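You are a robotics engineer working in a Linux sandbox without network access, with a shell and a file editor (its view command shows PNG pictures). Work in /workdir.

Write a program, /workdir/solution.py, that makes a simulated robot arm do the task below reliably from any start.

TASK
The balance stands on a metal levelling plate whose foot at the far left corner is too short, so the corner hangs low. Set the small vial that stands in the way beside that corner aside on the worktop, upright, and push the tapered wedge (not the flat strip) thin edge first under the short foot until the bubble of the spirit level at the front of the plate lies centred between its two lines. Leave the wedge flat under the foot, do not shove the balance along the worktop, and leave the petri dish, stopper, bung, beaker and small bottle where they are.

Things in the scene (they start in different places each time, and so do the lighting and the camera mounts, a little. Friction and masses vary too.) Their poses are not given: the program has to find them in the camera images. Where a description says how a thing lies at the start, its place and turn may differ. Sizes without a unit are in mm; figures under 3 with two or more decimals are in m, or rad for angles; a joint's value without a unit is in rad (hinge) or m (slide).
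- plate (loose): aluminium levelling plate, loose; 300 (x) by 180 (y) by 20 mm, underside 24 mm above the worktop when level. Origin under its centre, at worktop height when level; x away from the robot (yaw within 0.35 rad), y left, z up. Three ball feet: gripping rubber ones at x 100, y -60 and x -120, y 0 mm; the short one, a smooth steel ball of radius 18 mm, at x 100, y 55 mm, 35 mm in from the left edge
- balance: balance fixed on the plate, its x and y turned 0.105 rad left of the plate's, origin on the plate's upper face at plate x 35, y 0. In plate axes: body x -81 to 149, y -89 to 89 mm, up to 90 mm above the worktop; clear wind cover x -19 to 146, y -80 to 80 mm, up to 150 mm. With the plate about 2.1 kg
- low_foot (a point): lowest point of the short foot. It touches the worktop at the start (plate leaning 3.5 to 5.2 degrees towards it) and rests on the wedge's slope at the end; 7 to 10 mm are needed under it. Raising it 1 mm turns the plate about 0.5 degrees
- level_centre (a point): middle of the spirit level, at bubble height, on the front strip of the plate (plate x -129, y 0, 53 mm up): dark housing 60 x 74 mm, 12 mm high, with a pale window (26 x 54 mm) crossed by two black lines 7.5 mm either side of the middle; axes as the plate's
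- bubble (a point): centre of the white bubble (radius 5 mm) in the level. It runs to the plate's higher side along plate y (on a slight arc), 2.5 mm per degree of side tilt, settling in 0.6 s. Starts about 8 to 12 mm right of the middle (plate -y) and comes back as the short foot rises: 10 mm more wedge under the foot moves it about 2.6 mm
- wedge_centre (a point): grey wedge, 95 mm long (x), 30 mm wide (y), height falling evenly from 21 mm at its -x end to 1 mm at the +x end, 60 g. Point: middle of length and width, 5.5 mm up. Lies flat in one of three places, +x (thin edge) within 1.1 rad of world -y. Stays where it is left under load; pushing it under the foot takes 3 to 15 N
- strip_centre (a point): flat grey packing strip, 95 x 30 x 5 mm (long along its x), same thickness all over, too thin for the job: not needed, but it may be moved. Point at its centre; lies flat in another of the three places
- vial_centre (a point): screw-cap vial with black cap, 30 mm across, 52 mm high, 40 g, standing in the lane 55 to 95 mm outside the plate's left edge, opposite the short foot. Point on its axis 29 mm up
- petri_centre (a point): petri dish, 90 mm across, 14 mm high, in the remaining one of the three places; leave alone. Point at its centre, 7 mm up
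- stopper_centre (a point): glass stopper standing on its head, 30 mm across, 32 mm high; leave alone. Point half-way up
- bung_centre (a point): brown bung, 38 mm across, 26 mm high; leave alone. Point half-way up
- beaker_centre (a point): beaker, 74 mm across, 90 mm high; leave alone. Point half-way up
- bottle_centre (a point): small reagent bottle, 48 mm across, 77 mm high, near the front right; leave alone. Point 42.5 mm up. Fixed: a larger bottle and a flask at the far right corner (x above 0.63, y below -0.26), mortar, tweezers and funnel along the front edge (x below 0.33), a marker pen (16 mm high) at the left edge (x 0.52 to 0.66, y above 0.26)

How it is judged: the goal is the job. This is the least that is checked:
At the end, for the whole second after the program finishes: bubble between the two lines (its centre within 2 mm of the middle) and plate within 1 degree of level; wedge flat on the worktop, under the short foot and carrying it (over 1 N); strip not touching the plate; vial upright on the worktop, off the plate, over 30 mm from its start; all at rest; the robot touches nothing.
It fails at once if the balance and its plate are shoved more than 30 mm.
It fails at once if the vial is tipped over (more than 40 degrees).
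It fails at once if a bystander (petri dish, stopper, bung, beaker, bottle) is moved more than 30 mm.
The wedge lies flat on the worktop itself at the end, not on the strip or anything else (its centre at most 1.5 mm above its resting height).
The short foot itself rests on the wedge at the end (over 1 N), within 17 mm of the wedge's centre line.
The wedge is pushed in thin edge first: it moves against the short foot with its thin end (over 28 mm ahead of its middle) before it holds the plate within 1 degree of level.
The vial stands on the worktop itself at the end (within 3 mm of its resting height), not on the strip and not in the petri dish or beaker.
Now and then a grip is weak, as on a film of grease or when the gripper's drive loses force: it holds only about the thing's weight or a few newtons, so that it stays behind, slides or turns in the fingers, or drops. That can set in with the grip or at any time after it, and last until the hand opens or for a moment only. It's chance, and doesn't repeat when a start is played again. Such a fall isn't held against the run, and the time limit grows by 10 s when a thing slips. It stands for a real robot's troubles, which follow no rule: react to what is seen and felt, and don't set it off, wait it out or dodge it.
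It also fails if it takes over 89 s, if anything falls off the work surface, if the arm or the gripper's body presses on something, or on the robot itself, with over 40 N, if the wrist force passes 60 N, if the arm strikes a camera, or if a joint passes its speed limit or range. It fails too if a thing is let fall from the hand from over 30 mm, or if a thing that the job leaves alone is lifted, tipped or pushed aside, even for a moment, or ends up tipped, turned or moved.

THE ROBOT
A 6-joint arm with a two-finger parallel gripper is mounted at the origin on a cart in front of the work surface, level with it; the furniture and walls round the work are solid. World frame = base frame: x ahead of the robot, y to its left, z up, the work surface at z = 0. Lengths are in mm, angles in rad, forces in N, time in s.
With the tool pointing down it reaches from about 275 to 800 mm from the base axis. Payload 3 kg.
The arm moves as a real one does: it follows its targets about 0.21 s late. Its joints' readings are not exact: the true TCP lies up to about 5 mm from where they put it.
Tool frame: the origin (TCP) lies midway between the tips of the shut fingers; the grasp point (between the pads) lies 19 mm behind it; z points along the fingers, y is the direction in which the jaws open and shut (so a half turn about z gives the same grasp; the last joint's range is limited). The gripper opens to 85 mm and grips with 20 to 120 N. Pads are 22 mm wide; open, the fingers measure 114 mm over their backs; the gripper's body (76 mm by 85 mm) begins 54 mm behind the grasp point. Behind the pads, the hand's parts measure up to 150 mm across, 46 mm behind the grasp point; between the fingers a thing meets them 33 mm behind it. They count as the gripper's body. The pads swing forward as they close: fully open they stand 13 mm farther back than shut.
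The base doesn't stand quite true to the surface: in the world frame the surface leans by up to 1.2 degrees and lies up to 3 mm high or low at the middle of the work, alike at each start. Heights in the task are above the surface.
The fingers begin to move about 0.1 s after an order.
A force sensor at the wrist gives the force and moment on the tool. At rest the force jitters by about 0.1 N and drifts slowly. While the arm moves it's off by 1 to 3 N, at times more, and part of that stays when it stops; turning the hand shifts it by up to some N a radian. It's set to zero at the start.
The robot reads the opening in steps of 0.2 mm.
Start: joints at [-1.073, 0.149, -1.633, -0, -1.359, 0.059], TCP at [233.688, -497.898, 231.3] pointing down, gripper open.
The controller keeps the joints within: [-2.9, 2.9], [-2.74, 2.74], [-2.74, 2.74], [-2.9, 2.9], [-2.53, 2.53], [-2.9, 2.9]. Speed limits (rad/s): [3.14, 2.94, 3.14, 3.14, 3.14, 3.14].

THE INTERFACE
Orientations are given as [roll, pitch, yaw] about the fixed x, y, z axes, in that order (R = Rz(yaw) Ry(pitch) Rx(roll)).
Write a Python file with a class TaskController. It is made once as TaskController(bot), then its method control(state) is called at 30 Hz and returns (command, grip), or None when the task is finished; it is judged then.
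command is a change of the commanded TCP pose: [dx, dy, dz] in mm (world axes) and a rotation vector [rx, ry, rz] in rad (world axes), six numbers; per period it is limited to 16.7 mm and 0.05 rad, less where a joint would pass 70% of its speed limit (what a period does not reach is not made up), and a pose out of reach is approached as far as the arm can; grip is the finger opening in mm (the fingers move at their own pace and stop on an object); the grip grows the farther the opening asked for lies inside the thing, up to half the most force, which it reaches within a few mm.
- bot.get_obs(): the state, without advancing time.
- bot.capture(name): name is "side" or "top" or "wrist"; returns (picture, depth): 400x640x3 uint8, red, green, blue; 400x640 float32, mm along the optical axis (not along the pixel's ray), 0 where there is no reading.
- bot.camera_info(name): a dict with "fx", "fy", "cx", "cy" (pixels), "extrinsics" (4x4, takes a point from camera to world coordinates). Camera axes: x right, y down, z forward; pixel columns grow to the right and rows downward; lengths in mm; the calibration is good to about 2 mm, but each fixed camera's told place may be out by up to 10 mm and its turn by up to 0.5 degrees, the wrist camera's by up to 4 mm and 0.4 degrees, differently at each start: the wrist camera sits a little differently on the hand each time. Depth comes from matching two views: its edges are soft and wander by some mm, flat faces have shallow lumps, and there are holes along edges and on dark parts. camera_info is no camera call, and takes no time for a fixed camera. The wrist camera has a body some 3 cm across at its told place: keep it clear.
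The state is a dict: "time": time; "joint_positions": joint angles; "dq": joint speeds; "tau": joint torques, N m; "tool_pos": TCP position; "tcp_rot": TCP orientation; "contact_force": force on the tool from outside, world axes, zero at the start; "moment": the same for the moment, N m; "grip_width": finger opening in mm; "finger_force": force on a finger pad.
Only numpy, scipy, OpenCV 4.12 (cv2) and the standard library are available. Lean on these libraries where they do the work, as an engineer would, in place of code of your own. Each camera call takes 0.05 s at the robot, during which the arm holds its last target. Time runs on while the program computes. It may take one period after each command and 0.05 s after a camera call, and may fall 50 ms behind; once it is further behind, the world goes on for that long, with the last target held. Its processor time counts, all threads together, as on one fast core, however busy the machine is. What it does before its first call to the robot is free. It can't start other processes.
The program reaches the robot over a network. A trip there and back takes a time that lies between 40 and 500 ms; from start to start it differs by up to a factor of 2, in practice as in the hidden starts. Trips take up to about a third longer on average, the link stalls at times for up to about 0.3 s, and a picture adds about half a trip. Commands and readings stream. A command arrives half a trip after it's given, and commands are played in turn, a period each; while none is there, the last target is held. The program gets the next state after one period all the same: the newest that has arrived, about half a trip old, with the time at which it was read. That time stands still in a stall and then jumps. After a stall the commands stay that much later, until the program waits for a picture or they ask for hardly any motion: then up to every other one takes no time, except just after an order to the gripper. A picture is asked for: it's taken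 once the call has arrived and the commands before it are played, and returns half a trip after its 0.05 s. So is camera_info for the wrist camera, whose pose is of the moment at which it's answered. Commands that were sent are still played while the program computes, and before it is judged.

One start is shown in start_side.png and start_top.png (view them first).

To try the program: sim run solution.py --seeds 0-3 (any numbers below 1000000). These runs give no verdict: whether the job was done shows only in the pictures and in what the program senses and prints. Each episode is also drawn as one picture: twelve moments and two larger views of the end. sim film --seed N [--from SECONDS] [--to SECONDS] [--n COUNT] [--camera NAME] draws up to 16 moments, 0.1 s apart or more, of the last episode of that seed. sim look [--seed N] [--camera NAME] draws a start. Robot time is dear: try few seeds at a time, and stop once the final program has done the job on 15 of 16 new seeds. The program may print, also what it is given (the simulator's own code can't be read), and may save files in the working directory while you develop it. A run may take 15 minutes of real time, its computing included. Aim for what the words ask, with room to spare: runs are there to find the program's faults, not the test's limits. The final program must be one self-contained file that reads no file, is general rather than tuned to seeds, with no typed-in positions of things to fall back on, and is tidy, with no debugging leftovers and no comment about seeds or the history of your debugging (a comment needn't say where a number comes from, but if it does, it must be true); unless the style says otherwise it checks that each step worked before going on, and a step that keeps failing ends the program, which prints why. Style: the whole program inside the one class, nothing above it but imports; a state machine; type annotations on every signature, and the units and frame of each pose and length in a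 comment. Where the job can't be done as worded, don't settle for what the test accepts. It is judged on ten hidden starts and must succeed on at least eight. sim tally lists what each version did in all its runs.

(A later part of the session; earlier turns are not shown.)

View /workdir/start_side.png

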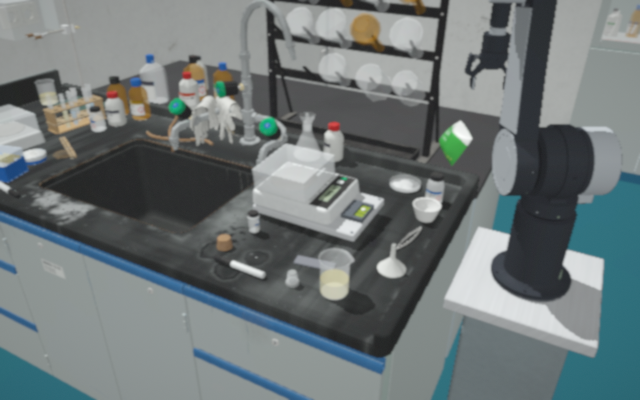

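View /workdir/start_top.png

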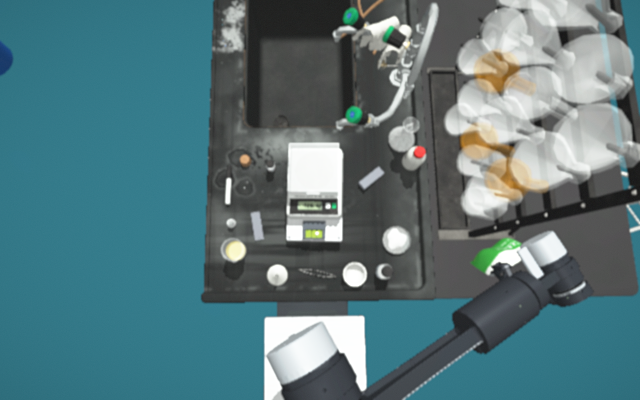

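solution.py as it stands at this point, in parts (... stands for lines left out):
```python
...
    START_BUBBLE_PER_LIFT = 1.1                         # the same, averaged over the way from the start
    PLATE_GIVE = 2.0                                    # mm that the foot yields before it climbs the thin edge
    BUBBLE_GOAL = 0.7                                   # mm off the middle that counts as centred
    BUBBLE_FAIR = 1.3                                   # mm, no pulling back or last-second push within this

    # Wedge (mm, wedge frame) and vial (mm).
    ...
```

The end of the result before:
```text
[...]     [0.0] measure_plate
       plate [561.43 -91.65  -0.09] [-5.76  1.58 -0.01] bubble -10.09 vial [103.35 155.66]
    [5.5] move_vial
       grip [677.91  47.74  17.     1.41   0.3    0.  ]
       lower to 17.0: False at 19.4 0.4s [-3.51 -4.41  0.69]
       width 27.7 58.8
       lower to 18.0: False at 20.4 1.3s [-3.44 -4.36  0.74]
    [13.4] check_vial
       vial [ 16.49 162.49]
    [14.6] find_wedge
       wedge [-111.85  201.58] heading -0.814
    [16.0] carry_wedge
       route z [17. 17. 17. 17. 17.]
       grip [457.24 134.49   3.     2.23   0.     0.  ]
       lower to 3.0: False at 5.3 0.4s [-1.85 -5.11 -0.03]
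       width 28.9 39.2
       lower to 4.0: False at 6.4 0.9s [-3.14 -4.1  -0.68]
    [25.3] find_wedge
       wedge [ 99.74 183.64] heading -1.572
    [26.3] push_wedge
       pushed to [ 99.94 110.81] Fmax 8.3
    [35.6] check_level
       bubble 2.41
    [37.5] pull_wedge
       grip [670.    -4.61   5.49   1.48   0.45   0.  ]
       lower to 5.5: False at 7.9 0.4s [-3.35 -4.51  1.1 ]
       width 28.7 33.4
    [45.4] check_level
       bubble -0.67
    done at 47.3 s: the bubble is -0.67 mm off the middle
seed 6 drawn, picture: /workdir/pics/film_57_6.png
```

```bash
cd /workdir; sed -i 's/BUBBLE_FAIR = 1.3 /BUBBLE_FAIR = 1.1 /' solution.py; awk 'length>120{print FILENAME": "FNR": "length}' solution.py; wc -l solution.py; sed -n 1,560p solution.py
```

```bash
cd /workdir; sed -n 560,1000p solution.py
```

```text
1204 solution.py
import itertools
from operator import itemgetter
from typing import Any, Callable, Generator, Iterable, NamedTuple, Optional

import cv2
import numpy as np
from scipy import ndimage, optimize, sparse, special
from scipy.sparse.csgraph import dijkstra
from scipy.spatial.transform import Rotation


class TaskController:
    """Levels the balance: sets the vial aside, lays the wedge in the lane and pushes it under the short foot.

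    Units: mm, rad, N and s throughout.
    Frames:
      world  the robot's base frame.
      bench  the world frame, tipped and raised so that the worktop is z = 0. The default below.
      plate  as in the task: x away from the robot, y left, origin under the plate's centre.
      wedge  origin under its middle, x towards the thin edge, z up.
      tool   origin at the TCP, z along the fingers, y across the jaws, the wrist camera on the +x side.
    A "pose" is [x, y, z, yaw, tilt, roll] of the TCP in the bench frame: tilt = roll = 0 points straight
    down, and a positive tilt leans the hand over to its camera side.
    A "place" is [x, y, heading] of a thing lying on the worktop, in the bench frame.

    Each state is a generator that yields once per control period and returns the name of the next state.
    """

    Steps = Generator[None, None, Any]

    class Setback(Exception):
        """A step did not work; the message says how."""

    class View(NamedTuple):
        """One picture with its depth."""
        colour: np.ndarray      # red, green, blue per pixel
        points: np.ndarray      # per pixel, mm, bench frame
        valid: np.ndarray       # per pixel: has a depth and is not the hand
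        smooth: np.ndarray      # per pixel: valid and not on a depth edge
        lens: np.ndarray        # 3x3 camera matrix, pixels
        origin: np.ndarray      # camera centre, mm, bench frame
        axes: np.ndarray        # 3x3, camera frame to bench frame

    class Grasp(NamedTuple):
        """A way to hold the wedge by its two sides."""
        cost: float             # mm of clearance that it is worth giving up to avoid this grasp
        along: float            # x of the TCP, mm, wedge frame
        height: float           # z of the TCP, mm, wedge frame
        yaw: float              # of the hand, rad, wedge frame
        tilt: float             # rad

    RATE = 30.0                                         # control periods per s
    TIME_LIMIT = 89.0                                   # s

    # Plate and balance: mm, plate frame.
    BALANCE = np.array([[[-150, -90, 24], [150, 90, 44]],       # plate (low corner, high corner)
                        [[-146, -37, 44], [-81, 37, 56]],       # spirit level
                        [[-81, -89, 44], [149, 89, 90]],        # body
                        [[-19, -80, 90], [146, 80, 150]]], float)   # wind cover
    RUBBER_FEET = np.array([[100.0, -60.0, 0.0], [-120.0, 0.0, 0.0]])
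    SHORT_FOOT = np.array([100.0, 55.0, 0.0])
    FOOT_RADIUS = 18.0
    LEVEL = np.array([-129.0, 0.0, 53.0])
    LANE_VIEW = np.array([30.0, 200.0, 0.0])            # the camera stands over this point to see the lane
    START_LEAN = np.radians(4.35)                       # rad, middle of the range given
    BUBBLE_PER_LIFT = 1.245                             # mm of bubble travel per mm under the short foot
    START_BUBBLE_PER_LIFT = 1.1                         # the same, averaged over the way from the start
    PLATE_GIVE = 2.0                                    # mm that the foot yields before it climbs the thin edge
    BUBBLE_GOAL = 0.7                                   # mm off the middle that counts as centred
    BUBBLE_FAIR = 1.1                                   # mm, no pulling back or last-second push within this

    # Wedge (mm, wedge frame) and vial (mm).
    WEDGE_HALF = np.array([47.5, 15.0])                 # half length, half width
    WEDGE_MID_HEIGHT = 11.0
    WEDGE_SLOPE = 20.0 / 95.0
    WEDGE_MASS_X = -14.4
    VIAL_RADIUS = 15.0
    VIAL_TOP = (47.0, 64.0)                             # heights at which its cap may be seen

    # Hand: mm, tool frame.
    PAD_HALF_WIDTH, PAD_ROUNDING = 11.0, 7.0            # the corners at the tips are rounded
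    PAD_CORNER_Z = -19.0                                # where the camera sees the fully open pads end
    CAMERA = np.array([72.0, 12.0, -143.5])             # nominal place of the wrist camera
    OPEN, OPEN_WIDE, PINCH, PUSH_OPENING = 43.0, 50.0, 20.0, 10.0   # finger openings
    HELD = 25.0                                         # opening above which a 30 mm thing is in the hand
    LEAN_AWAY = 0.3                                     # rad of tilt that keeps the hand off the balance

    # Arm: link lengths in mm, found by fitting its reported TCP to its reported joint angles.
    SHOULDER_Z, SHOULDER_Y, UPPER_ARM, FOREARM, WRIST_Y, WRIST_TO_TCP = 283.0, 18.1, 376.8, 504.3, -50.4, 318.6
    LAST_JOINT_LIMIT = 2.78                             # rad, with a margin

    # Motion.
    TRAVEL_Z = 190.0                                    # mm, TCP height for travel and pictures
    VIEW_RANGE = np.array([[400.0, -270.0], [740.0, 280.0]])    # mm, x and y of the camera: in reach, off the rack
    FAST, BRISK, SLOW = 380.0, 160.0, 60.0              # mm/s
    TURN_SPEED = 1.3                                    # rad/s
    BUMP_FORCE, TOUCH_FORCE, RAKE_FORCE = 28.0, 4.0, 7.0    # N

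    # Map of the worktop: mm, bench frame.
    MAP_LOW = np.array([200.0, -480.0])
    MAP_SHAPE = (140, 180)
    CELL = 5.0
    MAP_LAYERS = 110
    LOW_THING = 23.0                                    # only the wrist camera resolves things lower than this
    OVERHANG_Z = 200.0                                  # what is seen above this does not reach down to the bench
    AMPLE = 14.0                                        # clearance beyond which more does not count

    def __init__(self, bot: Any) -> None:
        self.bot = bot
        self.state: dict = {}
        self.bench = (Rotation.identity(), np.zeros(3))     # bench frame in the world: rotation, origin (mm)
        self.lane_bench = self.bench                        # the same, as measured at the lane
        self.sent = (Rotation.identity(), np.zeros(3))      # TCP last commanded: rotation, position (mm, world)
        self.pose = np.zeros(6)                             # pose wanted now
        self.opening = 85.0                                 # finger opening wanted now, mm
        self.held: Optional[str] = None                     # name of the thing in the hand
        self.mount = (np.eye(3), self.CAMERA)               # wrist camera in the tool frame: axes, centre (mm)
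        self.wrist_lens = np.eye(3)

        self.plate = np.zeros(3)                            # place of the plate
        self.lean = self.START_LEAN                         # rad about the line through the rubber feet
        self.plate_frame = (np.eye(3), np.zeros(3))         # plate frame in the bench frame: axes, origin (mm)
        self.bubble = 0.0                                   # mm off the middle, along plate y
        self.foot_gap = 0.0                                 # mm needed under the short foot in all
        self.top_points = np.zeros((0, 3))                  # mm, bench frame as the top camera has it
        self.top_plate = np.zeros(3)                        # place of the plate as the top camera has it
        self.vial = np.zeros(2)                             # x, y in mm
        self.vial_start: Optional[np.ndarray] = None        # x, y in mm
        self.wedge = np.zeros(3)                            # place of the wedge
        self.wedge_hints: list[np.ndarray] = []             # x, y in mm where it may be, likeliest first
        self.pushed_to: Optional[np.ndarray] = None         # pose at which the pushing fingers meet the wedge

        self.cells = self.MAP_LOW + (np.moveaxis(np.indices(self.MAP_SHAPE), 0, -1) + 0.5) * self.CELL
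        self.heights = np.zeros(self.MAP_SHAPE)             # mm, of all things but the balance
        self.seen = np.zeros(self.MAP_SHAPE, bool)          # by the wrist camera
        self.bare = np.zeros(self.MAP_SHAPE, bool)          # seen to be empty worktop
        self.overhang = np.zeros((self.MAP_LAYERS, *self.MAP_SHAPE), bool)
        self.gaps = np.zeros(self.overhang.shape, np.float32)   # mm sideways to the nearest thing, per height

        self.hands = {w: self._hand_points(w) for w in (self.OPEN, self.OPEN_WIDE, self.PUSH_OPENING, 30.0, 0.0)}
        self.grasps = self._list_grasps()

        # state: (its steps, how often it may be entered, the state that follows a setback)
        self.states: dict[str, tuple[Callable[[], TaskController.Steps], int, str]] = {
            "survey": (self._survey, 3, "survey"),
            "measure_plate": (self._measure_plate, 3, "measure_plate"),
            "move_vial": (self._move_vial, 4, "check_vial"),
            "check_vial": (self._check_vial, 6, "check_vial"),
            "find_wedge": (self._find_wedge, 9, "find_wedge"),
            "carry_wedge": (self._carry_wedge, 7, "find_wedge"),
            "shift_wedge": (self._shift_wedge, 4, "find_wedge"),
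            "rake_wedge": (self._rake_wedge, 3, "find_wedge"),
            "push_wedge": (self._push_wedge, 5, "check_level"),
            "pull_wedge": (self._pull_wedge, 2, "check_level"),
            "check_level": (self._check_level, 8, "check_level"),
        }
        self.steps = self._run()

    # ------------------------------------------------------------------ state machine

    def control(self, state: dict) -> Optional[tuple[np.ndarray, float]]:
        """Advances the state machine by one period and commands the pose that it wants."""
        self.state = state
        try:
            next(self.steps)
        except StopIteration:
            return None
        turn = self.bench[0] * self._rotation(self.pose)
        position = self.bench[0].apply(self.pose[:3]) + self.bench[1]
        command = np.r_[position - self.sent[1], (turn * self.sent[0].inv()).as_rotvec()]
        self.sent = (turn, position)
        return command, self.opening

    def _run(self) -> Steps:
        """Goes from state to state. A state entered too often, or a setback that keeps coming, ends the run."""
        self._restart_from_reading()
        name, entries, setbacks = "survey", [], []
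        while name != "done":
            steps, allowed, after_setback = self.states[name]
            entries.append(name)
            if entries.count(name) > allowed:
                print(f"giving up: {name} has not worked in {allowed} tries")
                return
            try:
                name = yield from steps()
            except self.Setback as setback:
                print(f"{self.state['time']:.1f} s, {name}: {setback}")
                setbacks.append((name, str(setback)))
                yield from self._withdraw()
                if setbacks.count(setbacks[-1]) >= 4:
                    print(f"giving up: {setback}")
                    return
                name = after_setback
        print(f"done at {self.state['time']:.1f} s: the bubble is {self.bubble:+.2f} mm off the middle")

    def _survey(self) -> Steps:
        """Calibrates the wrist camera, and finds the plate and the wedge roughly with the top camera."""
        yield
        self._calibrate_wrist_camera()
        info = self.bot.camera_info("top")
        frame = np.asarray(info["extrinsics"])
        view = self._make_view(*self.bot.capture("top"), self._lens(info), frame[:3, 3], frame[:3, :3], 30.0)
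        points = view.points[view.smooth]
        across_arm = np.cross([0, 0, 1], self.pose[:3]) / np.hypot(*self.pose[:2])
        points = points[self._in_map(points) & ((points[:, 2] < 100) | (np.abs(points @ across_arm) > 170))]
        turn, origin = self._fit_worktop(points, self.VIEW_RANGE.mean(axis=0), 300.0)
        self.top_points = turn.inv().apply(points - origin)
        self._locate_cover(self.top_points)
        self.top_plate = self.plate.copy()
        beside = self.top_points[~self._over_plate(self.top_points, 4.0)]
        self.wedge_hints = [place[:2] for place in self._match_wedge(beside, 600.0)[:1]]
        return "measure_plate"

    def _measure_plate(self) -> Steps:
        """Reads the level, measures the plate with the wrist camera and maps what stands around it."""
        self.opening = self.OPEN_WIDE
        front = yield from self._look(self._from_plate(self.LEVEL), self._lane_yaw())
        centre, self.bubble = self._read_level(front)
        self.foot_gap = -self.bubble / self.START_BUBBLE_PER_LIFT
        self._update_lean()
        self._set_plate(self.plate + np.r_[(centre - self._from_plate(self.LEVEL))[:2], 0])
        lane = yield from self._look_at_lane()
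        self._fit_left_edge(lane)

        shift = np.r_[(self.plate - self.top_plate)[:2], 0]
        self._map_top_view(self.top_points + shift)
        self._map_wrist_view(front)
        self._map_wrist_view(lane)
        self.wedge_hints = [hint + shift[:2] for hint in self.wedge_hints]
        self.vial = self._locate_vial(lane, self._from_plate(self.SHORT_FOOT + [0, 110, 0])[:2])
        self.vial_start = self.vial.copy()
        return "move_vial"

    def _move_vial(self) -> Steps:
        """Carries the vial aside just above the worktop, so that it stays standing if it slips."""
        self._clear_map(np.linalg.norm(self.cells - self.vial, axis=-1) < 36)
        pick, put = self._plan_vial()
        yield from self._grip("vial", pick, self.OPEN_WIDE)
        yield from self._move([self._raised(pick, 6)], self.SLOW)
        self.vial = self.vial + (put - pick)[:2]
        yield from self._move([self._raised(put, 6)], 90.0)
        yield from self._set_down(put)
        yield from self._withdraw()
        return "check_vial"

    def _check_vial(self) -> Steps:
        """Checks that the vial stands upright and out of the way."""
        view = yield from self._look_at_lane()
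        self.vial = self._locate_vial(view, self.vial)
        self._map_wrist_view(view)
        aside = self._off_lane(self.vial) > 66 and np.linalg.norm(self.vial - self.vial_start) > 40
        return "find_wedge" if aside else "move_vial"

    def _find_wedge(self) -> Steps:
        """Measures the wedge from above: where it is thought to be, else beside and in front of the plate."""
        self.opening = self.OPEN
        self.pushed_to = None
        around = [self._from_plate(np.array([x, y, 0.0]))[:2] for x, y in ((20, -150), (20, 150), (-130, 0))]
        for spot in self.wedge_hints[:2] + around:
            yaw = self._lane_yaw() if self._to_place(self.plate, spot)[1] > 0 else self.plate[2]
            view = yield from self._look(np.clip(spot + 20 * self._direction(yaw), *self.VIEW_RANGE), yaw)
            self._map_wrist_view(view)
            place = self._locate_wedge(view)
            if place is not None:
                self.wedge, self.wedge_hints = place, [place[:2]]
< truncated lines 267-282 >
        self._use_bench(self.lane_bench)
        yield from self._move(route, self.BRISK)
        yield from self._move([self._raised(entry, 7)], 100.0)
        yield from self._set_down(entry)
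        if entry is not put:
            put = self._raised(put, self.pose[2] - entry[2] - 1.0)
            yield from self._slide([self._raised(entry, put[2] - entry[2]), put], end)
            yield from self._set_down(put)
        yield from self._withdraw()
        return "find_wedge"

    def _shift_wedge(self) -> Steps:
        """Slides and turns the wedge into the open so as to grasp it anew, if it can be gripped at all."""
        shift = self._plan_shift()
        if shift is None:
            return "rake_wedge"
        poses, end = shift
        yield from self._grip("wedge", poses[0], self.OPEN)
        self.wedge_hints.insert(0, end[:2])
        yield from self._slide(poses, self.wedge)
        yield from self._set_down(poses[-1])
        yield from self._withdraw()
        return "find_wedge"

    def _rake_wedge(self) -> Steps:
        """Presses the shut fingertips on the wedge and drags it out from under or beside the plate."""
        press, drag = self._plan_rake()
        self.opening = 0.0
        yield from self._approach(self._raised(press, 2))
        resting_force = self.state["contact_force"][2]
        if not (yield from self._lower(max(press[2] - 5.0, 0.0), 1.5)):
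            raise self.Setback("the fingertips did not meet the wedge")
        self.wedge_hints = [self.wedge[:2] + drag]
        self.pose = self._raised(self.pose, -0.5)
        length, covered, speed = np.linalg.norm(drag), 0.0, 0.0     # mm, mm, mm/s
        for _ in range(int(7.0 * self.RATE)):
            force = self.state["contact_force"][2] - resting_force
            if covered >= length or force > 42:
                break
            speed = np.clip(speed + (0.4 if force > 2 else -1.0), 0, 15)
            covered += speed / self.RATE
            rise = np.clip(0.005 * (force - self.RAKE_FORCE), -0.03, 0.1)
            self.pose = self.pose + np.r_[drag / length * speed / self.RATE, rise, 0, 0, 0]
            yield
        yield from self._withdraw()
        return "find_wedge"

    def _push_wedge(self) -> Steps:
        """Pushes on the wedge's thick end with the fingertips, as far as the bubble asks."""
        if self.pushed_to is None:
            self.lane_bench = self.bench
            meet = self._push_pose(self.wedge)
            # The foot ends on the slope this far from the thick end.
            ball_rise = self.FOOT_RADIUS * (np.hypot(1, self.WEDGE_SLOPE) - 1)
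            seat = self.WEDGE_HALF[0] + (self.WEDGE_MID_HEIGHT + ball_rise - self.foot_gap) / self.WEDGE_SLOPE
            distance = np.linalg.norm(self._foot() - self._thick_end(self.wedge))
            travel = distance - seat + self.PLATE_GIVE
            free_run = max(0.0, distance - 2 * self.WEDGE_HALF[0] - 5)
        else:
            self._use_bench(self.lane_bench)
            meet, travel, free_run = self.pushed_to, self._travel_to_level(), 0.0
        self.opening = self.PUSH_OPENING
        yield from self._approach(self._pushed(meet, -7), vertical=True)
        try:
            yield from self._move([self._pushed(meet, min(free_run, travel))], 40.0)
            yield from self._move([self._pushed(meet, travel)], 18.0)
            yield from self._settle(1.2)
        finally:
            self.pushed_to = self._pushed(meet, self._advance_from(meet))
        yield from self._move([self._pushed(self.pushed_to, -5)], self.SLOW)
        yield from self._withdraw()
        return "check_level"

    def _pull_wedge(self) -> Steps:
        """Draws a wedge that went in too far well back by its thick end, so that it can be pushed anew.

        Friction in the arm's joints swallows a pull of only a few mm."""
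        self._use_bench(self.lane_bench)
        hold = self._pushed(self.pushed_to, 14) + [0, 0, -1.5, 0, 0.15, 0]
        yield from self._grip("wedge", hold, self.OPEN)
        try:
            yield from self._move([self._raised(self._pushed(hold, self._travel_to_level() - 12), 1.5)], 25.0)
            yield from self._settle()
        finally:
            self.pushed_to = self._pushed(self.pushed_to, self._advance_from(hold))
        yield from self._withdraw()
        return "check_level"

    def _check_level(self) -> Steps:
        """Reads the bubble and decides what the wedge still needs."""
        view = yield from self._look(self._from_plate(self.LEVEL), self._lane_yaw(), fit_worktop=False)
        _, self.bubble = self._read_level(view)
        self._update_lean()
        time_for_more = self.state["time"] < self.TIME_LIMIT - 12
        if (-self.BUBBLE_GOAL if time_for_more else -self.BUBBLE_FAIR) <= self.bubble <= self.BUBBLE_FAIR:
            return "done"
        if self.pushed_to is None or self.bubble < -5.0:
            return "find_wedge"
        return "push_wedge" if self.bubble < 0 else "pull_wedge"

    # ------------------------------------------------------------------ motion

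    def _reading(self) -> np.ndarray:
        """The pose that the robot reports."""
        return self._bench_pose(Rotation.from_euler("xyz", self.state["tcp_rot"]), self.state["tool_pos"])

    def _bench_pose(self, turn: Rotation, position: np.ndarray) -> np.ndarray:
        """Pose of a TCP given in the world frame (mm), with its yaw in the same turn as the wanted pose."""
        roll, tilt, yaw = (self.bench[0].inv() * turn).as_euler("xyz")
        yaw = self.pose[3] + self._wrap(yaw - self.pose[3])
        return np.r_[self.bench[0].inv().apply(position - self.bench[1]), yaw, tilt, self._wrap(roll - np.pi)]

    def _restart_from_reading(self) -> None:
        """Takes the reported TCP as the commanded one."""
        self.sent = (Rotation.from_euler("xyz", self.state["tcp_rot"]), np.array(self.state["tool_pos"], float))
        self.pose = self._reading()

    def _use_bench(self, bench: tuple[Rotation, np.ndarray]) -> None:
        """Switches to another measurement of the bench frame without moving the arm."""
        self.bench = bench
        self.pose = self._bench_pose(*self.sent)

    def _move(self, poses: Iterable[np.ndarray], speed: float, guarded: bool = True) -> Steps:
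        """Runs through the poses at a speed in mm/s, watching for a bump and for the loss of what is held."""
        path = np.array([self.pose, *poses])
        legs = np.diff(path, axis=0)
        durations = np.maximum(np.linalg.norm(legs[:, :3], axis=1) / speed,
                               np.linalg.norm(legs[:, 3:], axis=1) / self.TURN_SPEED)
        times = np.r_[0, np.cumsum(durations + 1e-6)] * self.RATE
        blend = int(np.clip(times[-1] / 2, 1, 5 if speed > self.SLOW else 2))   # periods to round a corner
        ticks = np.arange(1 - blend, np.ceil(times[-1]) + blend + 1)
        samples = np.column_stack([np.interp(ticks, times, column) for column in path.T])
        most_force = max(self.BUMP_FORCE, np.linalg.norm(self.state["contact_force"]) + 12)
        for self.pose in ndimage.uniform_filter1d(samples, 2 * blend + 1, axis=0, mode="nearest"):
            yield
            if guarded and np.linalg.norm(self.state["contact_force"]) > most_force:
                yield from self._move([self._reading()], self.FAST, guarded=False)
                raise self.Setback("the hand met an obstacle")
            if guarded:
                self._check_hold()

    def _settle(self, tolerance: float = 2.5) -> Steps:
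        """Waits until the arm is at rest within a tolerance (mm) of the wanted pose, or has stopped short."""
        for waited in range(int(2.0 * self.RATE)):
            error = np.linalg.norm((self._reading() - self.pose)[:3])
            if np.abs(self.state["dq"]).max() < 0.03 and error < (tolerance if waited < self.RATE else 4.0):
                return
            yield
        if error > 4.0 and np.linalg.norm(self.state["contact_force"]) < 6.0:
            self._restart_from_reading()
            raise self.Setback("the arm did not reach its target")

    def _lower(self, height: float, lead: float = 2.7) -> Steps:
        """Feels its way down to a TCP height in mm, and returns whether it touched something on the way.

        The command leads the reported height by `lead` mm at most, which bounds the force whatever the delay."""
        resting_force = self.state["contact_force"][2]
        for _ in range(int((3 + self.pose[2] - height) * self.RATE)):
            reached = self._reading()[2]
            if self.state["contact_force"][2] - resting_force > self.TOUCH_FORCE:
                self.pose = self._raised(self.pose, reached + 0.3 - self.pose[2])
                return True
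            if self.pose[2] <= height + 0.01:
                break
            wanted = max(height, min(self.pose[2], max(self.pose[2] - 0.6, reached - lead)))
            self.pose = self._raised(self.pose, wanted - self.pose[2])
            yield
        return False

    def _approach(self, pose: np.ndarray, vertical: bool = False) -> Steps:
        """Comes down from travel height to a pose, along the fingers or vertically at the last."""
        hover, near = self._approach_poses(pose)
        if vertical:
            near = self._raised(pose, 40)
        yield from self._move([hover, near], self.FAST)
        yield from self._move([pose], 100.0)
        yield from self._settle()

    def _grip(self, thing: str, pose: np.ndarray, opening: float) -> Steps:
        """Takes hold of a 30 mm wide thing at a pose, coming with the fingers open this far (mm)."""
        self.opening = opening
        yield from self._approach(self._raised(pose, 3))
        if (yield from self._lower(pose[2])):
            raise self.Setback("the fingers came down on something")
        yield from self._settle(1.5)
        self.opening = self.PINCH
        for _ in range(int(1.5 * self.RATE)):
            yield
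            if self.state["grip_width"] < self.HELD or self.state["finger_force"] > 15:
                break
        if not self.HELD < self.state["grip_width"] < opening - 4:
            raise self.Setback(f"the fingers did not close on the {thing}")
        self.held = thing

    def _check_hold(self) -> None:
        """Raises a setback if the fingers have closed on nothing, and notes where that happened."""
        if self.held and self.state["grip_width"] < self.HELD:
            thing, self.held = self.held, None
            if thing == "wedge":
                self.wedge_hints[0] = self._reading()[:2]
            raise self.Setback(f"the {thing} slipped out of the fingers")

    def _slide(self, poses: list[np.ndarray], place: np.ndarray) -> Steps:
        """Takes the held wedge through the poses just off the worktop, low enough to be at a place under the plate."""
        points = self._wedge_points(place)
        points[:, 2] = self.WEDGE_MID_HEIGHT - self.WEDGE_SLOPE * self._to_place(place, points[:, :2])[:, 0]
        headroom = self.BALANCE[0, 0, 2] - self._to_plate(points[self._over_plate(points, 8.0)])[:, 2]
        lift = np.clip(headroom.min(initial=np.inf) - 1, 2.0, 6.0)
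        yield from self._move([self._raised(poses[0], lift)], 25.0)
        yield from self._move([self._raised(pose, lift) for pose in poses[1:]], self.SLOW)

    def _set_down(self, pose: np.ndarray) -> Steps:
        """Lowers what is held until it touches the worktop, which it should at about the given pose."""
        yield from self._settle()
        yield from self._lower(pose[2] + 1.0)

    def _withdraw(self) -> Steps:
        """Lets go of anything that is held and rises to travel height."""
        if self.held and self.pose[2] > 25:
            yield from self._lower(0.0)
        self.held = None
        if self.opening == self.PINCH:
            self.opening = max(self.OPEN, self.state["grip_width"] + 12)
            for _ in range(int(1.5 * self.RATE)):
                yield
                if self.state["grip_width"] > self.opening - 5:
                    break
        if self.pose[2] < self.TRAVEL_Z - 10:
            hover, near = self._approach_poses(self.pose)
            yield from self._move([near], self.BRISK, guarded=False)
            yield from self._move([hover], self.FAST, guarded=False)

    # ------------------------------------------------------------------ cameras

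    def _look(self, spot: np.ndarray, yaw: float, fit_worktop: bool = True) -> Steps:
        """Puts the wrist camera over a spot (x, y in mm) with the hand at a yaw, and returns its view."""
        pose = np.array([spot[0], spot[1], self.TRAVEL_Z, yaw, 0.0, 0.0])
        pose[:2] -= self._rotation(pose).apply(self.CAMERA)[:2]
        yield from self._move([pose], self.FAST)
        yield from self._settle()
        pictures = self.bot.capture("wrist")
        self.state = self.bot.get_obs()
        view = self._wrist_view(*pictures)
        if fit_worktop:
            turn, origin = self._fit_worktop(view.points[view.smooth], view.origin[:2], 200.0)
            self._use_bench((self.bench[0] * turn, self.bench[0].apply(origin) + self.bench[1]))
            view = self._wrist_view(*pictures)
        return view

    def _look_at_lane(self) -> Steps:
        """Returns a view of the plate's left edge and the worktop beside it."""
        view = yield from self._look(self._from_plate(self.LANE_VIEW), self._lane_yaw())
        self.lane_bench = self.bench
        return view

    def _wrist_view(self, colour: np.ndarray, depth: np.ndarray) -> View:
        """The view in a wrist picture taken at the reported pose."""
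        pose = self._reading()
        axes = self._rotation(pose).as_matrix()
        view = self._make_view(colour, depth, self.wrist_lens, pose[:3] + axes @ self.mount[1],
                               axes @ self.mount[0], 14.0)
        scene = ~ndimage.maximum_filter((view.points[..., 2] > pose[2] - 12) & view.valid, 7)
        return view._replace(valid=view.valid & scene, smooth=view.smooth & scene)

    def _make_view(self, colour: np.ndarray, depth: np.ndarray, lens: np.ndarray, origin: np.ndarray,
                   axes: np.ndarray, edge: float) -> View:
        """Turns depth into points; a step of more than `edge` mm between neighbours is a depth edge."""
        rows, columns = np.indices(depth.shape, np.float32)
        rays = np.dstack([columns, rows, np.ones_like(rows)])
        points = cv2.transform(rays * depth[..., None], np.c_[axes @ np.linalg.inv(lens), origin])
        step = cv2.morphologyEx(cv2.medianBlur(depth, 3), cv2.MORPH_GRADIENT, np.ones((3, 3), np.uint8))
        return self.View(colour, points, depth > 0, (depth > 0) & (step < edge), lens, origin, axes)

    @staticmethod
    def _lens(info: dict) -> np.ndarray:
        """Camera matrix, pixels."""
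        return np.array([[info["fx"], 0, info["cx"]], [0, info["fy"], info["cy"]], [0, 0, 1.0]])

    def _calibrate_wrist_camera(self) -> None:
```

```text
    def _calibrate_wrist_camera(self) -> None:
        """Corrects the camera's told place on the hand by where it sees the open pads. Mm, tool frame."""
        info = self.bot.camera_info("wrist")
        frame = np.asarray(info["extrinsics"])
        tool = Rotation.from_euler("xyz", self.state["tcp_rot"]).as_matrix()
        axes, told = tool.T @ frame[:3, :3], tool.T @ (frame[:3, 3] - self.state["tool_pos"])
        self.wrist_lens = self._lens(info)
        view = self._make_view(*self.bot.capture("wrist"), self.wrist_lens, told, axes, np.inf)
        points = view.points[view.valid & (view.points[..., 2] < 40) & (view.points[..., 0] < 30)]
        corners = []
        for side in (1, -1):
            x, y, z = (points * [1, side, 1]).T
            mid_pad = (-45 < z) & (z < -25) & (np.abs(x) < 18)
            face = y[mid_pad & (np.abs(x) < 5) & (np.abs(y - self.state["grip_width"] / 2) < 7)]
            if len(face) < 30:
                raise self.Setback("the wrist camera does not see the pads")
            face_y = np.percentile(face, 30)
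            flank_x = np.median(x[mid_pad & (face_y + 2 < y) & (y < face_y + 5)])
            on_flank = told + (points - told) * ((flank_x - told[0]) / (x - told[0]))[:, None]
            outline = (np.abs(side * on_flank[:, 1] - face_y - 3) < 2) & (np.abs(on_flank[:, 2] + 10) < 20)
            corners.append([flank_x, side * face_y, np.percentile(on_flank[outline, 2], 99)])
        error = np.mean(corners, axis=0) - [self.PAD_HALF_WIDTH, 0, self.PAD_CORNER_Z]
        if not np.all(np.abs(error) < 7):
            raise self.Setback("the wrist camera sees the pads far from where they are")
        self.mount = (axes, told - error)

    # ------------------------------------------------------------------ perception

    def _fit_worktop(self, points: np.ndarray, spot: np.ndarray, radius: float) -> tuple[Rotation, np.ndarray]:
        """Worktop frame (rotation, origin in mm) in the points' frame, from those within a radius of a spot."""
        points = points[::3]
        points = points[(np.linalg.norm(points[:, :2] - spot, axis=1) < radius) & (np.abs(points[:, 2]) < 30)]
        if len(points) < 500:
            raise self.Setback("too little of the worktop is in view")
        terms = np.c_[points[:, :2], np.ones(len(points))]
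        plane = np.array([0, 0, np.median(points[:, 2])])
        for band in (10.0, 5.0, 3.0, 2.0, 1.5, 1.5):
            near = np.abs(points[:, 2] - terms @ plane) < band
            plane = np.linalg.lstsq(terms[near], points[near, 2], rcond=None)[0]
        turn = Rotation.from_rotvec([plane[1], -plane[0], 0])
        return turn, np.r_[spot, plane @ np.r_[spot, 1]] - turn.apply(np.r_[spot, 0])

    def _locate_cover(self, points: np.ndarray) -> None:
        """Places the plate by the flat top of the wind cover."""
        low, high = self.BALANCE[-1]
        top = points[np.abs(points[:, 2] - high[2] + 3) < 13]
        filled = np.zeros(self.MAP_SHAPE, bool)
        filled[self._cell(top)] = True
        labels, _ = ndimage.label(ndimage.binary_opening(ndimage.binary_closing(filled), iterations=2))
        sizes = np.bincount(labels.ravel(), minlength=2)[1:] * self.CELL ** 2
        if sizes.max() < 0.6 * np.prod((high - low)[:2]):
            raise self.Setback("the top camera does not see the balance")
        cover = top[labels[self._cell(top)] == np.argmax(sizes) + 1]
        centre, _, angle = cv2.minAreaRect(cover[:, :2].astype(np.float32))
        yaw = self._wrap(4 * np.radians(angle)) / 4
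        for _ in range(2):                                  # the plate's front strip gives a better direction
            x, y = self._to_place(np.array([*centre, yaw]), points[:, :2]).T
            strip = (-220 < x) & (x < -150) & (np.abs(y) < 108) & (28 < points[:, 2]) & (points[:, 2] < 62)
            if strip.sum() < 200:
                raise self.Setback("the top camera does not see the front of the plate")
            yaw += np.arctan2(self.lean * 100 + np.mean(np.percentile(y[strip], [5, 95])), x[strip].mean()) - np.pi
        self._set_plate(np.array([0, 0, self._wrap(yaw)]))
        offset = self._from_plate(np.r_[(low + high)[:2] / 2, high[2]])[:2]
        self._set_plate(np.r_[centre - offset, self.plate[2]])

    def _fit_left_edge(self, view: View) -> None:
        """Turns and shifts the plate so that its left side lies where it is seen; the level keeps its x."""
        for band in (14.0, 5.0):
            x, y, z = self._to_plate(view.points[view.valid & (np.abs(view.points[..., 2] - 28) < 20)]).T
            side = (np.abs(x) < 135) & (np.abs(y - 90) < band) & (27 < z) & (z < 40)
            if side.sum() < 100:
                raise self.Setback("the plate's left edge is not in view")
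            x, y = x[side], y[side]
            dx, dy, x0, y0 = cv2.fitLine(np.c_[x, y].astype(np.float32), cv2.DIST_L1, 0, 0.01, 0.001).ravel()
            level = self._from_plate(np.array([self.LEVEL[0], y0 + (self.LEVEL[0] - x0) * dy / dx - 90, 0]))
            self._set_plate(self.plate + [0, 0, np.arctan(dy / dx)])
            self._set_plate(self.plate + np.r_[(level - self._from_plate(self.LEVEL * [1, 1, 0]))[:2], 0])

    def _read_level(self, view: View) -> tuple[np.ndarray, float]:
        """The middle of the level (mm, bench frame) and the bubble's offset from it (mm along plate y)."""
        step = 0.4
        x, y = np.meshgrid(np.arange(-45, 45, step), np.arange(-60, 60, step), indexing="ij")
        rays = (self._from_plate(self.LEVEL + np.dstack([x, y, 0 * x])) - view.origin) @ view.axes @ view.lens.T
        pixels = (rays[..., :2] / rays[..., 2:]).astype(np.float32)
        _, green, blue = cv2.split(cv2.remap(view.colour.astype(np.float32) + 1, pixels, None, cv2.INTER_CUBIC))
        green = np.maximum(green, 1)
        whiteness = blue / green                            # about 1 but for the yellow-green window
        labels, _ = ndimage.label(ndimage.binary_closing(whiteness < 0.8, iterations=4))
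        sizes = np.bincount(labels.ravel(), minlength=2)[1:] * step ** 2
        window = ndimage.binary_fill_holes(labels == np.argmin(np.abs(sizes - 1300)) + 1)
        if not 1000 < window.sum() * step ** 2 < 1800:
            raise self.Setback("the level's window is not in view")
        window_x, window_y = x[window].mean(), y[window].mean()

        beside_bubble = np.abs(np.abs(x[:, 0] - window_x) - 8.5) < 2
        thin_dark = ndimage.black_tophat(np.log(green[beside_bubble]), (1, 9))    # lines, but not shadows
        ridges = ndimage.gaussian_filter1d(np.median(thin_dark, axis=0), 1.5)
        middles = window_y + np.arange(-3, 3, 0.05)
        middle = middles[np.argmax(np.interp(middles - 7.5, y[0], ridges) + np.interp(middles + 7.5, y[0], ridges))]

        track = (np.abs(x - window_x) < 8) & (np.abs(y - window_y) < 23)
        bubble = track & (whiteness > np.mean(np.percentile(whiteness[track], [40, 97])))
        if not 40 < bubble.sum() * step ** 2 < 130:
            raise self.Setback("the bubble is not in view")
        return self._from_plate(self.LEVEL + [window_x, middle, 0]), float(y[bubble].mean() - middle)

    def _locate_vial(self, view: View, expected: np.ndarray) -> np.ndarray:
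        """The x, y (mm) of the upright vial's cap that is nearest to where it is expected."""
        height = view.points[..., 2]
        labels, _ = ndimage.label(ndimage.binary_closing(view.valid & (height > 40), iterations=2))
        caps = []
        for index, window in enumerate(ndimage.find_objects(labels), 1):
            points = view.points[window][(labels[window] == index) & view.valid[window]]
            if len(points) < 150 or not self.VIAL_TOP[0] < np.percentile(points[:, 2], 90) < self.VIAL_TOP[1]:
                continue
            cap = points[points[:, 2] > np.percentile(points[:, 2], 90) - 3, :2]
            centre, radius = cv2.minEnclosingCircle(cap.astype(np.float32))
            if 9 < radius < self.VIAL_RADIUS + 4:
                caps.append(np.array(centre))
        if not caps:
            raise self.Setback("no upright vial is in view")
        return caps[np.argmin(np.linalg.norm(caps - expected, axis=1))]

    def _wedge_height(self, local: np.ndarray, softness: float) -> np.ndarray:
        """Height (mm) over points x, y of the wedge frame, with the edges blurred by some mm."""
        inside = special.expit((self.WEDGE_HALF - np.abs(local)) / softness).prod(axis=-1)
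        return inside * (self.WEDGE_MID_HEIGHT - self.WEDGE_SLOPE * local[..., 0])

    def _wedge_errors(self, place: np.ndarray, points: np.ndarray, softness: float) -> np.ndarray:
        """How far (mm) the points lie below the top of a wedge at a place, or below the worktop around it."""
        return self._wedge_height(self._to_place(place, points[:, :2]), softness) - points[:, 2]

    def _match_wedge(self, points: np.ndarray, floor: float) -> list[np.ndarray]:
        """Rough places that fit the wedge's shape, best first; the plate may hide part of it.

        A place scores the squared height that it explains over the squared error that it leaves plus a floor
        for the camera's noise, all in mm^2 summed over map cells."""
        mean, _, seen = self._raster(points)
        may_hide = self._over_plate(np.dstack([self.cells, np.zeros(self.MAP_SHAPE)]), 25.0)
        weight = np.select([seen, may_hide], [1.0, 0.0], 0.15).astype(np.float32)
        height = np.clip(mean, -10, 30).astype(np.float32)
        offsets = np.moveaxis(np.indices((25, 25)) - 12, 0, -1) * self.CELL
        headings = np.linspace(-np.pi, np.pi, 32, endpoint=False)
        scores = []
        for heading in headings:
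            local = self._to_place(np.array([0, 0, heading]), offsets)
            shape = self._wedge_height(local, 1.5)
            around = np.all(np.abs(local) < self.WEDGE_HALF + 10, axis=-1).astype(float)
            explained = cv2.filter2D(weight, -1, shape ** 2)
            misfit = explained - 2 * cv2.filter2D(height, -1, shape) + cv2.filter2D(height ** 2, -1, around)
            scores.append(explained / (misfit + floor))
        best, which = np.max(scores, axis=0), np.argmax(scores, axis=0)
        peaks = np.argwhere((best == ndimage.maximum_filter(best, 7)) & (best > 2.2))
        peaks = peaks[np.argsort(-best[tuple(peaks.T)])[:5]]
        return [np.r_[self.cells[i, j], headings[which[i, j]]] for i, j in peaks]

    def _locate_wedge(self, view: View) -> Optional[np.ndarray]:
        """The wedge's place in a wrist view. Its slope tells it from the flat strip."""
        points = view.points[view.smooth & (view.points[..., 2] < 60)][::2]
        on_plate = self._over_plate(points, 4.0) & (self._to_plate(points)[:, 2] > self.BALANCE[0, 0, 2] - 5)
        points = points[self._in_map(points) & ~on_plate]
        for place in self._match_wedge(points, 40.0):
            near = points[np.all(np.abs(self._to_place(place, points[:, :2])) < self.WEDGE_HALF + 12, axis=1)]
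            for softness in (2.0, 0.8):
                place = optimize.least_squares(self._wedge_errors, place, args=(near, softness), loss="soft_l1",
                                               x_scale=[1, 1, 0.02], max_nfev=12).x
            local = self._to_place(place, near[:, :2])
            face = np.all(np.abs(local) < self.WEDGE_HALF - 3, axis=1)
            if face.sum() < 60:
                continue
            slope = -np.polyfit(local[face, 0], near[face, 2], 1)[0]
            misfit = np.median(np.abs(self._wedge_errors(place, near[face], 0.1)))
            if abs(slope / self.WEDGE_SLOPE - 1) < 0.4 and misfit < 1.5:
                return place
        return None

    # ------------------------------------------------------------------ map and clearances

    def _in_map(self, points: np.ndarray) -> np.ndarray:
        """Which points (mm) lie over the map."""
        index = (points[:, :2] - self.MAP_LOW) / self.CELL
        return np.all((index >= 0) & (index < self.MAP_SHAPE), axis=1)

    def _cell(self, points: np.ndarray) -> tuple[np.ndarray, ...]:
        """Map indices of points (mm)."""
        index = ((points[..., :2] - self.MAP_LOW) / self.CELL).astype(int)
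        return tuple(np.clip(index, 0, np.subtract(self.MAP_SHAPE, 1)).T)

    def _raster(self, points: np.ndarray) -> tuple[np.ndarray, np.ndarray, np.ndarray]:
        """Per map cell: the mean and the greatest height of the points (mm), and whether there are any."""
        points = points[self._in_map(points)]
        index = np.ravel_multi_index(self._cell(points), self.MAP_SHAPE)
        count = np.bincount(index, minlength=self.heights.size)
        mean = np.bincount(index, points[:, 2], self.heights.size) / np.maximum(count, 1)
        top = np.zeros(self.heights.size)
        np.maximum.at(top, index, points[:, 2].astype(float))
        return mean.reshape(self.MAP_SHAPE), top.reshape(self.MAP_SHAPE), count.reshape(self.MAP_SHAPE) > 0

    def _over_plate(self, points: np.ndarray, margin: float) -> np.ndarray:
        """Which points (mm) lie within the plate's outline grown by a margin (mm)."""
        return np.all(np.abs(self._to_plate(points)[..., :2]) < self.BALANCE[0, 1, :2] + margin, axis=-1)

    def _map_top_view(self, points: np.ndarray) -> None:
        """Enters the tall things and the overhanging ones."""
        points = points[(points[:, 2] > self.LOW_THING) & ~self._over_plate(points, 14.0)]
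        self.heights = self._raster(points[points[:, 2] < self.OVERHANG_Z])[1]
        high = points[(points[:, 2] >= self.OVERHANG_Z) & (points[:, 2] < self.MAP_LAYERS * self.CELL)]
        self.overhang[((high[:, 2] / self.CELL).astype(int), *self._cell(high))] = True
        self.overhang = ndimage.maximum_filter1d(self.overhang, 15, axis=0)

    def _map_wrist_view(self, view: View) -> None:
        """Enters a wrist view: it replaces what is known of low things and adds to the tall ones."""
        points = view.points[view.smooth][::2]
        near = np.linalg.norm(points[:, :2] - view.origin[:2], axis=1) < 280
        mean, top, seen = self._raster(points[near & ~self._over_plate(points, 7.0)])
        top[mean < 3.0] = 0
        self.heights = np.where(seen & (self.heights <= self.LOW_THING), top, np.maximum(self.heights, top))
        self.seen |= seen
        self.bare = np.where(seen, np.abs(mean) < 3.0, self.bare) & (self.heights == 0)

    def _clear_map(self, cells: np.ndarray) -> None:
        """Takes the thing that is about to be moved off the map, and works the gaps out afresh."""
        self.heights[cells] = 0
        self.seen |= cells
        self.bare |= cells
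        for layer in range(self.MAP_LAYERS):
            blocked = self.overhang[layer] | (self.heights > max(0, layer * self.CELL - 6))
            self.gaps[layer] = self._distance_from(blocked)

    def _distance_from(self, blocked: np.ndarray) -> np.ndarray:
        """Per map cell, mm to the nearest blocked one."""
        return np.minimum(cv2.distanceTransform(np.uint8(~blocked), cv2.DIST_L2, 5), 100) * self.CELL - self.CELL

    def _gap_to_things(self, points: np.ndarray) -> float:
        """Least distance (mm) from the points to anything but the balance and the worktop."""
        layer = np.clip((points[:, 2] / self.CELL).astype(int), 0, self.MAP_LAYERS - 1)
        return float(self.gaps[(layer, *self._cell(points))].min())

    def _clearance(self, points: np.ndarray) -> float:
        """Least distance (mm) from the points to anything but the worktop; negative inside the balance."""
        local = self._to_plate(points[points[:, 2] < 190])[:, None]
        beyond = np.maximum(self.BALANCE[:, 0] - local, local - self.BALANCE[:, 1])
        distance = np.linalg.norm(np.maximum(beyond, 0), axis=-1) + np.minimum(beyond.max(axis=-1), 0)
        return min(float(distance.min(initial=np.inf)), self._gap_to_things(points))

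    def _approach_clearance(self, pose: np.ndarray, opening: float, needed: float) -> float:
        """Least clearance (mm) of the hand on its way to a pose. Stops early once it is less than needed."""
        hover, near = self._approach_poses(pose)
        least = np.inf
        for step in (pose, near, *np.linspace(near, hover, 4)[1:]):
            least = min(least, self._clearance(self._placed(self.hands[opening], step)))
            if least < needed:
                break
        return least

    @staticmethod
    def _box_points(low: Iterable[float], high: Iterable[float], spacing: float) -> np.ndarray:
        """Points on the faces of a box with the given corners, at most `spacing` mm apart."""
        lines = [np.linspace(a, b, int(np.ceil((b - a) / spacing)) + 1) for a, b in zip(low, high)]
        points = np.array(list(itertools.product(*lines)))
        return points[np.any((points == points[0]) | (points == points[-1]), axis=1)]

    def _hand_points(self, opening: float) -> np.ndarray:
        """Points (mm, tool frame) on a hull of the hand, its camera and the wrist, at a finger opening."""
        half, back = opening / 2, 13 * (opening / 85) ** 3
        links = max(62.0, 52 + opening / 4)
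        ring = self._direction(np.arange(16) * np.pi / 8).T
        return np.vstack([
            self._box_points((-11, half, -42 - back), (11, half + 14, -back), 11),          # fingers
            self._box_points((-11, -half - 14, -42 - back), (11, -half, -back), 11),
            self._box_points((-15, -half - 34, -64), (15, half + 34, -42 - back), 15),      # their links
            self._box_points((-18, -links, -105), (18, links, -66), 20),
            self._box_points((-27, -40, -95), (27, 40, -73), 20),                           # palm
            self._box_points((38, -8, -180), self.CAMERA + 20, 20),                         # camera
            *(np.c_[ring * (38, 43), np.full(16, -z)] for z in range(95, 170, 15)),         # body
            *(np.c_[ring * 47, np.full(16, -z)] for z in range(170, 380, 25))])             # wrist

    def _wedge_points(self, place: np.ndarray) -> np.ndarray:
        """Points (mm) on the wedge's underside."""
        local = np.array(list(itertools.product(np.linspace(-1, 1, 9), (-1, 0, 1)))) * self.WEDGE_HALF
        return Rotation.from_euler("z", place[2]).apply(np.c_[local, np.zeros(len(local))]) + [*place[:2], 0]

    def _loaded_hand(self, grasp: Grasp) -> np.ndarray:
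        """Points (mm, tool frame) on the hand and on the wedge in it."""
        pose = self._grasp_pose(grasp, np.zeros(3))
        wedge = self._rotation(pose).inv().apply(self._wedge_points(np.zeros(3)) - pose[:3])
        return np.vstack([self.hands[30.0], wedge])

    # ------------------------------------------------------------------ planning

    def _plan_vial(self) -> tuple[np.ndarray, np.ndarray]:
        """Poses to take and to leave the vial. It travels across the jaws if it can: the pads then steady it."""
        room = self._distance_from(~self.bare)
        options = []
        for bearing, distance in itertools.product(np.arange(-1.8, 1.81, 0.15), range(30, 211, 15)):
            way = self._direction(self._lane_yaw() + bearing)
            line = self.vial + np.linspace(0, distance, 12)[:, None] * way
            across_jaws = abs(bearing) - np.pi / 2
            turn = np.clip(across_jaws, -0.6, 0.6)
            margin = min(room[self._cell(line)].min() - self.VIAL_RADIUS, self._off_lane(line[-1]) - 72,
                         room[self._cell(line[-1])] - self.VIAL_RADIUS - 6, self.AMPLE)
            from_wedge = min((np.linalg.norm(line[-1] - hint) for hint in self.wedge_hints), default=np.inf)
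            cost = distance / 60 + 10 * abs(across_jaws - turn) + max(0, 115 - from_wedge) / 8
            cost += 3 * (bearing > 0)                       # the wedge will come by on the robot's side
            yaw = self._lane_yaw() + np.sign(bearing) * turn
            options.append((margin - cost, margin, cost, yaw, line))
        best, best_score = None, -np.inf
        for bound, margin, cost, yaw, line in sorted(options, key=itemgetter(0), reverse=True):
            if bound <= best_score:
                break
            tips = line - 6 * self._direction(yaw)          # the leaning pads then lie across the vial's axis
            poses = [np.array([*tip, 17.0, yaw, self.LEAN_AWAY, 0.0]) for tip in tips]
            if margin < 1 or not (self._reachable(poses[0]) and self._reachable(poses[-1])):
                continue
            margin = min(margin, *(self._approach_clearance(poses[i], self.OPEN_WIDE, 3) for i in (0, -1)),
                         *(self._clearance(self._placed(self.hands[30.0], pose)) for pose in poses[2:-1:2]))
            if margin >= 1 and margin - cost > best_score:
                best, best_score = (poses[0], poses[-1]), margin - cost
        if best is None:
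            raise self.Setback("there is no free spot for the vial")
        return best

    def _list_grasps(self) -> list[Grasp]:
        """The grasps in which the pads cover enough of the wedge's sides, best first."""
        pad = np.array(list(itertools.product(np.arange(-10.5, 11), [0], np.arange(-0.5, -30, -1))))
        grasps = []
        for along, yaw, tilt in itertools.product((-36, -28, -19, -8, 4, 12), (np.pi, 0.0), np.arange(-3, 4) * 0.15):
            height = 3.0 + self._pad_reach(abs(tilt))
            x, _, z = self._placed(pad, np.array([along, 0, height, yaw, tilt, 0])).T
            covered = (np.abs(x) < self.WEDGE_HALF[0]) & (z < self.WEDGE_MID_HEIGHT - self.WEDGE_SLOPE * x)
            if covered.sum() >= 80:                         # mm^2
                lever = abs(x[covered].mean() - self.WEDGE_MASS_X)
                cost = 4 * abs(tilt) + lever / 8 + 100 / covered.sum() + (yaw == 0)
                grasps.append(self.Grasp(cost, along, height, yaw, tilt))
        return sorted(grasps)

    def _grasp_pose(self, grasp: Grasp, place: np.ndarray) -> np.ndarray:
        """The pose that holds a wedge lying at a place."""
        tip = place[:2] + grasp.along * self._direction(place[2])
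        return np.array([*tip, grasp.height, self._unwound(tip, place[2] + grasp.yaw), grasp.tilt, 0.0])

    def _plan_lift(self, pose: np.ndarray, load: np.ndarray) -> tuple[np.ndarray, float]:
        """Where to slide from a pose, away from the plate, so as to be free upwards; and the clearance there."""
        outward, best, best_room = self._outward(pose), pose, -np.inf
        for distance in range(0, 111, 10):
            spot = pose if distance == 0 else pose + np.r_[distance * outward, 0, 0, 0, 0]
            points = self._placed(load, spot)
            things = self._gap_to_things(points)
            if distance > 0 and (things < 5 or not self._reachable(spot)):
                break
            room = min(self._clearance(points + [0, 0, lift]) for lift in (28, 60, 100))
            if room > best_room + 1:
                best, best_room = spot, room
            if room > 30:
                break
        return best, best_room

    def _plan_lane(self, grasp: Grasp) -> Optional[tuple[np.ndarray, np.ndarray, np.ndarray, float]]:
        """For a grasp: the poses to come down and to let go in the lane, the wedge's place, the clearance."""
        load, best, best_score = self._loaded_hand(grasp), None, -np.inf
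        for short_of_foot in range(18, 130, 8):             # mm from the thin edge to the foot
            middle = self._foot() + (short_of_foot + self.WEDGE_HALF[0]) * self._direction(self._lane_yaw())
            place = np.r_[middle, self._lane_yaw() - np.pi]
            put = self._grasp_pose(grasp, place)
            pusher = self._placed(self.hands[self.PUSH_OPENING], self._pushed(self._push_pose(place), -7))
            room = min(self._approach_clearance(put, self.OPEN, 5), self._gap_to_things(pusher))
            if room >= 5 and self._reachable(put):
                entry, lift_room = self._plan_lift(put, load)
                room = min(room, lift_room, self.AMPLE)
                score = room - (0 if entry is put else 2)   # better without sliding it in
                if score > best_score:
                    best, best_score = (entry, put, place, room), score
                if score >= self.AMPLE:
                    break
        return best

    def _plan_trip(self) -> Optional[tuple[Grasp, tuple[np.ndarray, ...], np.ndarray]]:
        """A grasp that takes the wedge straight to the lane, its poses (take, lift, come down, let go) and the
        wedge's new place."""
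        best, best_score = None, -np.inf
        for grasp in self.grasps:
            if self.AMPLE - grasp.cost <= best_score:
                break
            pick = self._grasp_pose(grasp, self.wedge)
            needed = max(6.0, best_score + grasp.cost)
            room = self._approach_clearance(pick, self.OPEN, needed)
            lane = self._plan_lane(grasp) if room >= needed and self._reachable(pick) else None
            if lane is not None:
                lift, lift_room = self._plan_lift(pick, self._loaded_hand(grasp))
                room = min(room, lift_room, lane[-1], self.AMPLE)
                if room >= needed:
                    best, best_score = (grasp, (pick, lift, lane[0], lane[1]), lane[2]), room - grasp.cost
        return best

    def _plan_shift(self) -> Optional[tuple[list[np.ndarray], np.ndarray]]:
        """Poses that slide and turn the gripped wedge to where an upright grasp can take it to the lane, and
        the wedge's new place."""
        holds = [grasp for grasp in self.grasps if self._can_grasp(grasp, self.wedge, 5.0)]
        if not holds:
            return None
        upright = [grasp for grasp in self.grasps
                   if grasp.tilt == 0 and -20 < grasp.along < 0 and self._plan_lane(grasp) is not None]
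        outward = self._outward(self.wedge)
        moves = np.array(list(itertools.product(range(0, 101, 20), (0, -35, 35, -70, 70), (0, -0.5, 0.5, -1, 1))))
        moves = moves[np.argsort(np.abs(moves) @ [1, 1, 50])][1:]   # mm outwards, mm aside, rad; least first
        for grasp in holds[:3]:
            pick, load = self._grasp_pose(grasp, self.wedge), self._loaded_hand(grasp)
            for out, aside, turn in moves:
                drawn = self.wedge + np.r_[out * outward, 0]
                end = drawn + [-aside * outward[1], aside * outward[0], turn]
                if (self._clearance(self._wedge_points(drawn) + [0, 0, 35]) < 5
                        or not any(self._can_grasp(other, end, 10.0) for other in upright)):
                    continue
                poses = [pick, self._grasp_pose(grasp, drawn), self._grasp_pose(grasp, end)]
                poses[2][3] = pick[3] + turn
                way = np.vstack([np.linspace(poses[0], poses[1], 5), np.linspace(poses[1], poses[2], 5)])
                if self._can_grasp(grasp, end, 5.0) and all(
                        self._gap_to_things(self._placed(load, pose)) >= 4
                        and self._clearance(self._placed(self.hands[30.0], pose)) >= 4 for pose in way):
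                    return poses, end
        return None

    def _can_grasp(self, grasp: Grasp, place: np.ndarray, margin: float) -> bool:
        """Whether the hand gets to a wedge at a place with a clearance in mm."""
        pose = self._grasp_pose(grasp, place)
        return self._approach_clearance(pose, self.OPEN, margin) >= margin and self._reachable(pose)

    def _plan_rake(self) -> tuple[np.ndarray, np.ndarray]:
        """The pose at which the shut fingertips rest on the wedge, and how far (x, y in mm) they can drag it."""
        outward = self._outward(self.wedge)
        bearing = np.arctan2(outward[1], outward[0])
        x, y = np.array(list(itertools.product(np.linspace(-10, 10, 9), np.linspace(-7, 7, 5)))).T
        beyond_flat = np.maximum(np.abs(x) - self.PAD_HALF_WIDTH + self.PAD_ROUNDING, 0)
        tip_face = np.c_[x, y, np.sqrt(self.PAD_ROUNDING ** 2 - beyond_flat ** 2) - self.PAD_ROUNDING]
        presses = []
        for along, across, turn, tilt in itertools.product(
                range(-40, 50, 6), (-14, -7, 0, 7, 14), (0, -0.2, 0.2), (0, 0.15, 0.25, 0.35, 0.45)):
            tip = self.wedge[:2] + Rotation.from_euler("z", self.wedge[2]).apply([along, across, 0])[:2]
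            pose = np.array([*tip, 0, self._unwound(tip, bearing + turn), tilt, 0])
            face = self._placed(tip_face, pose)
            local = self._to_place(self.wedge, face[:, :2])
```

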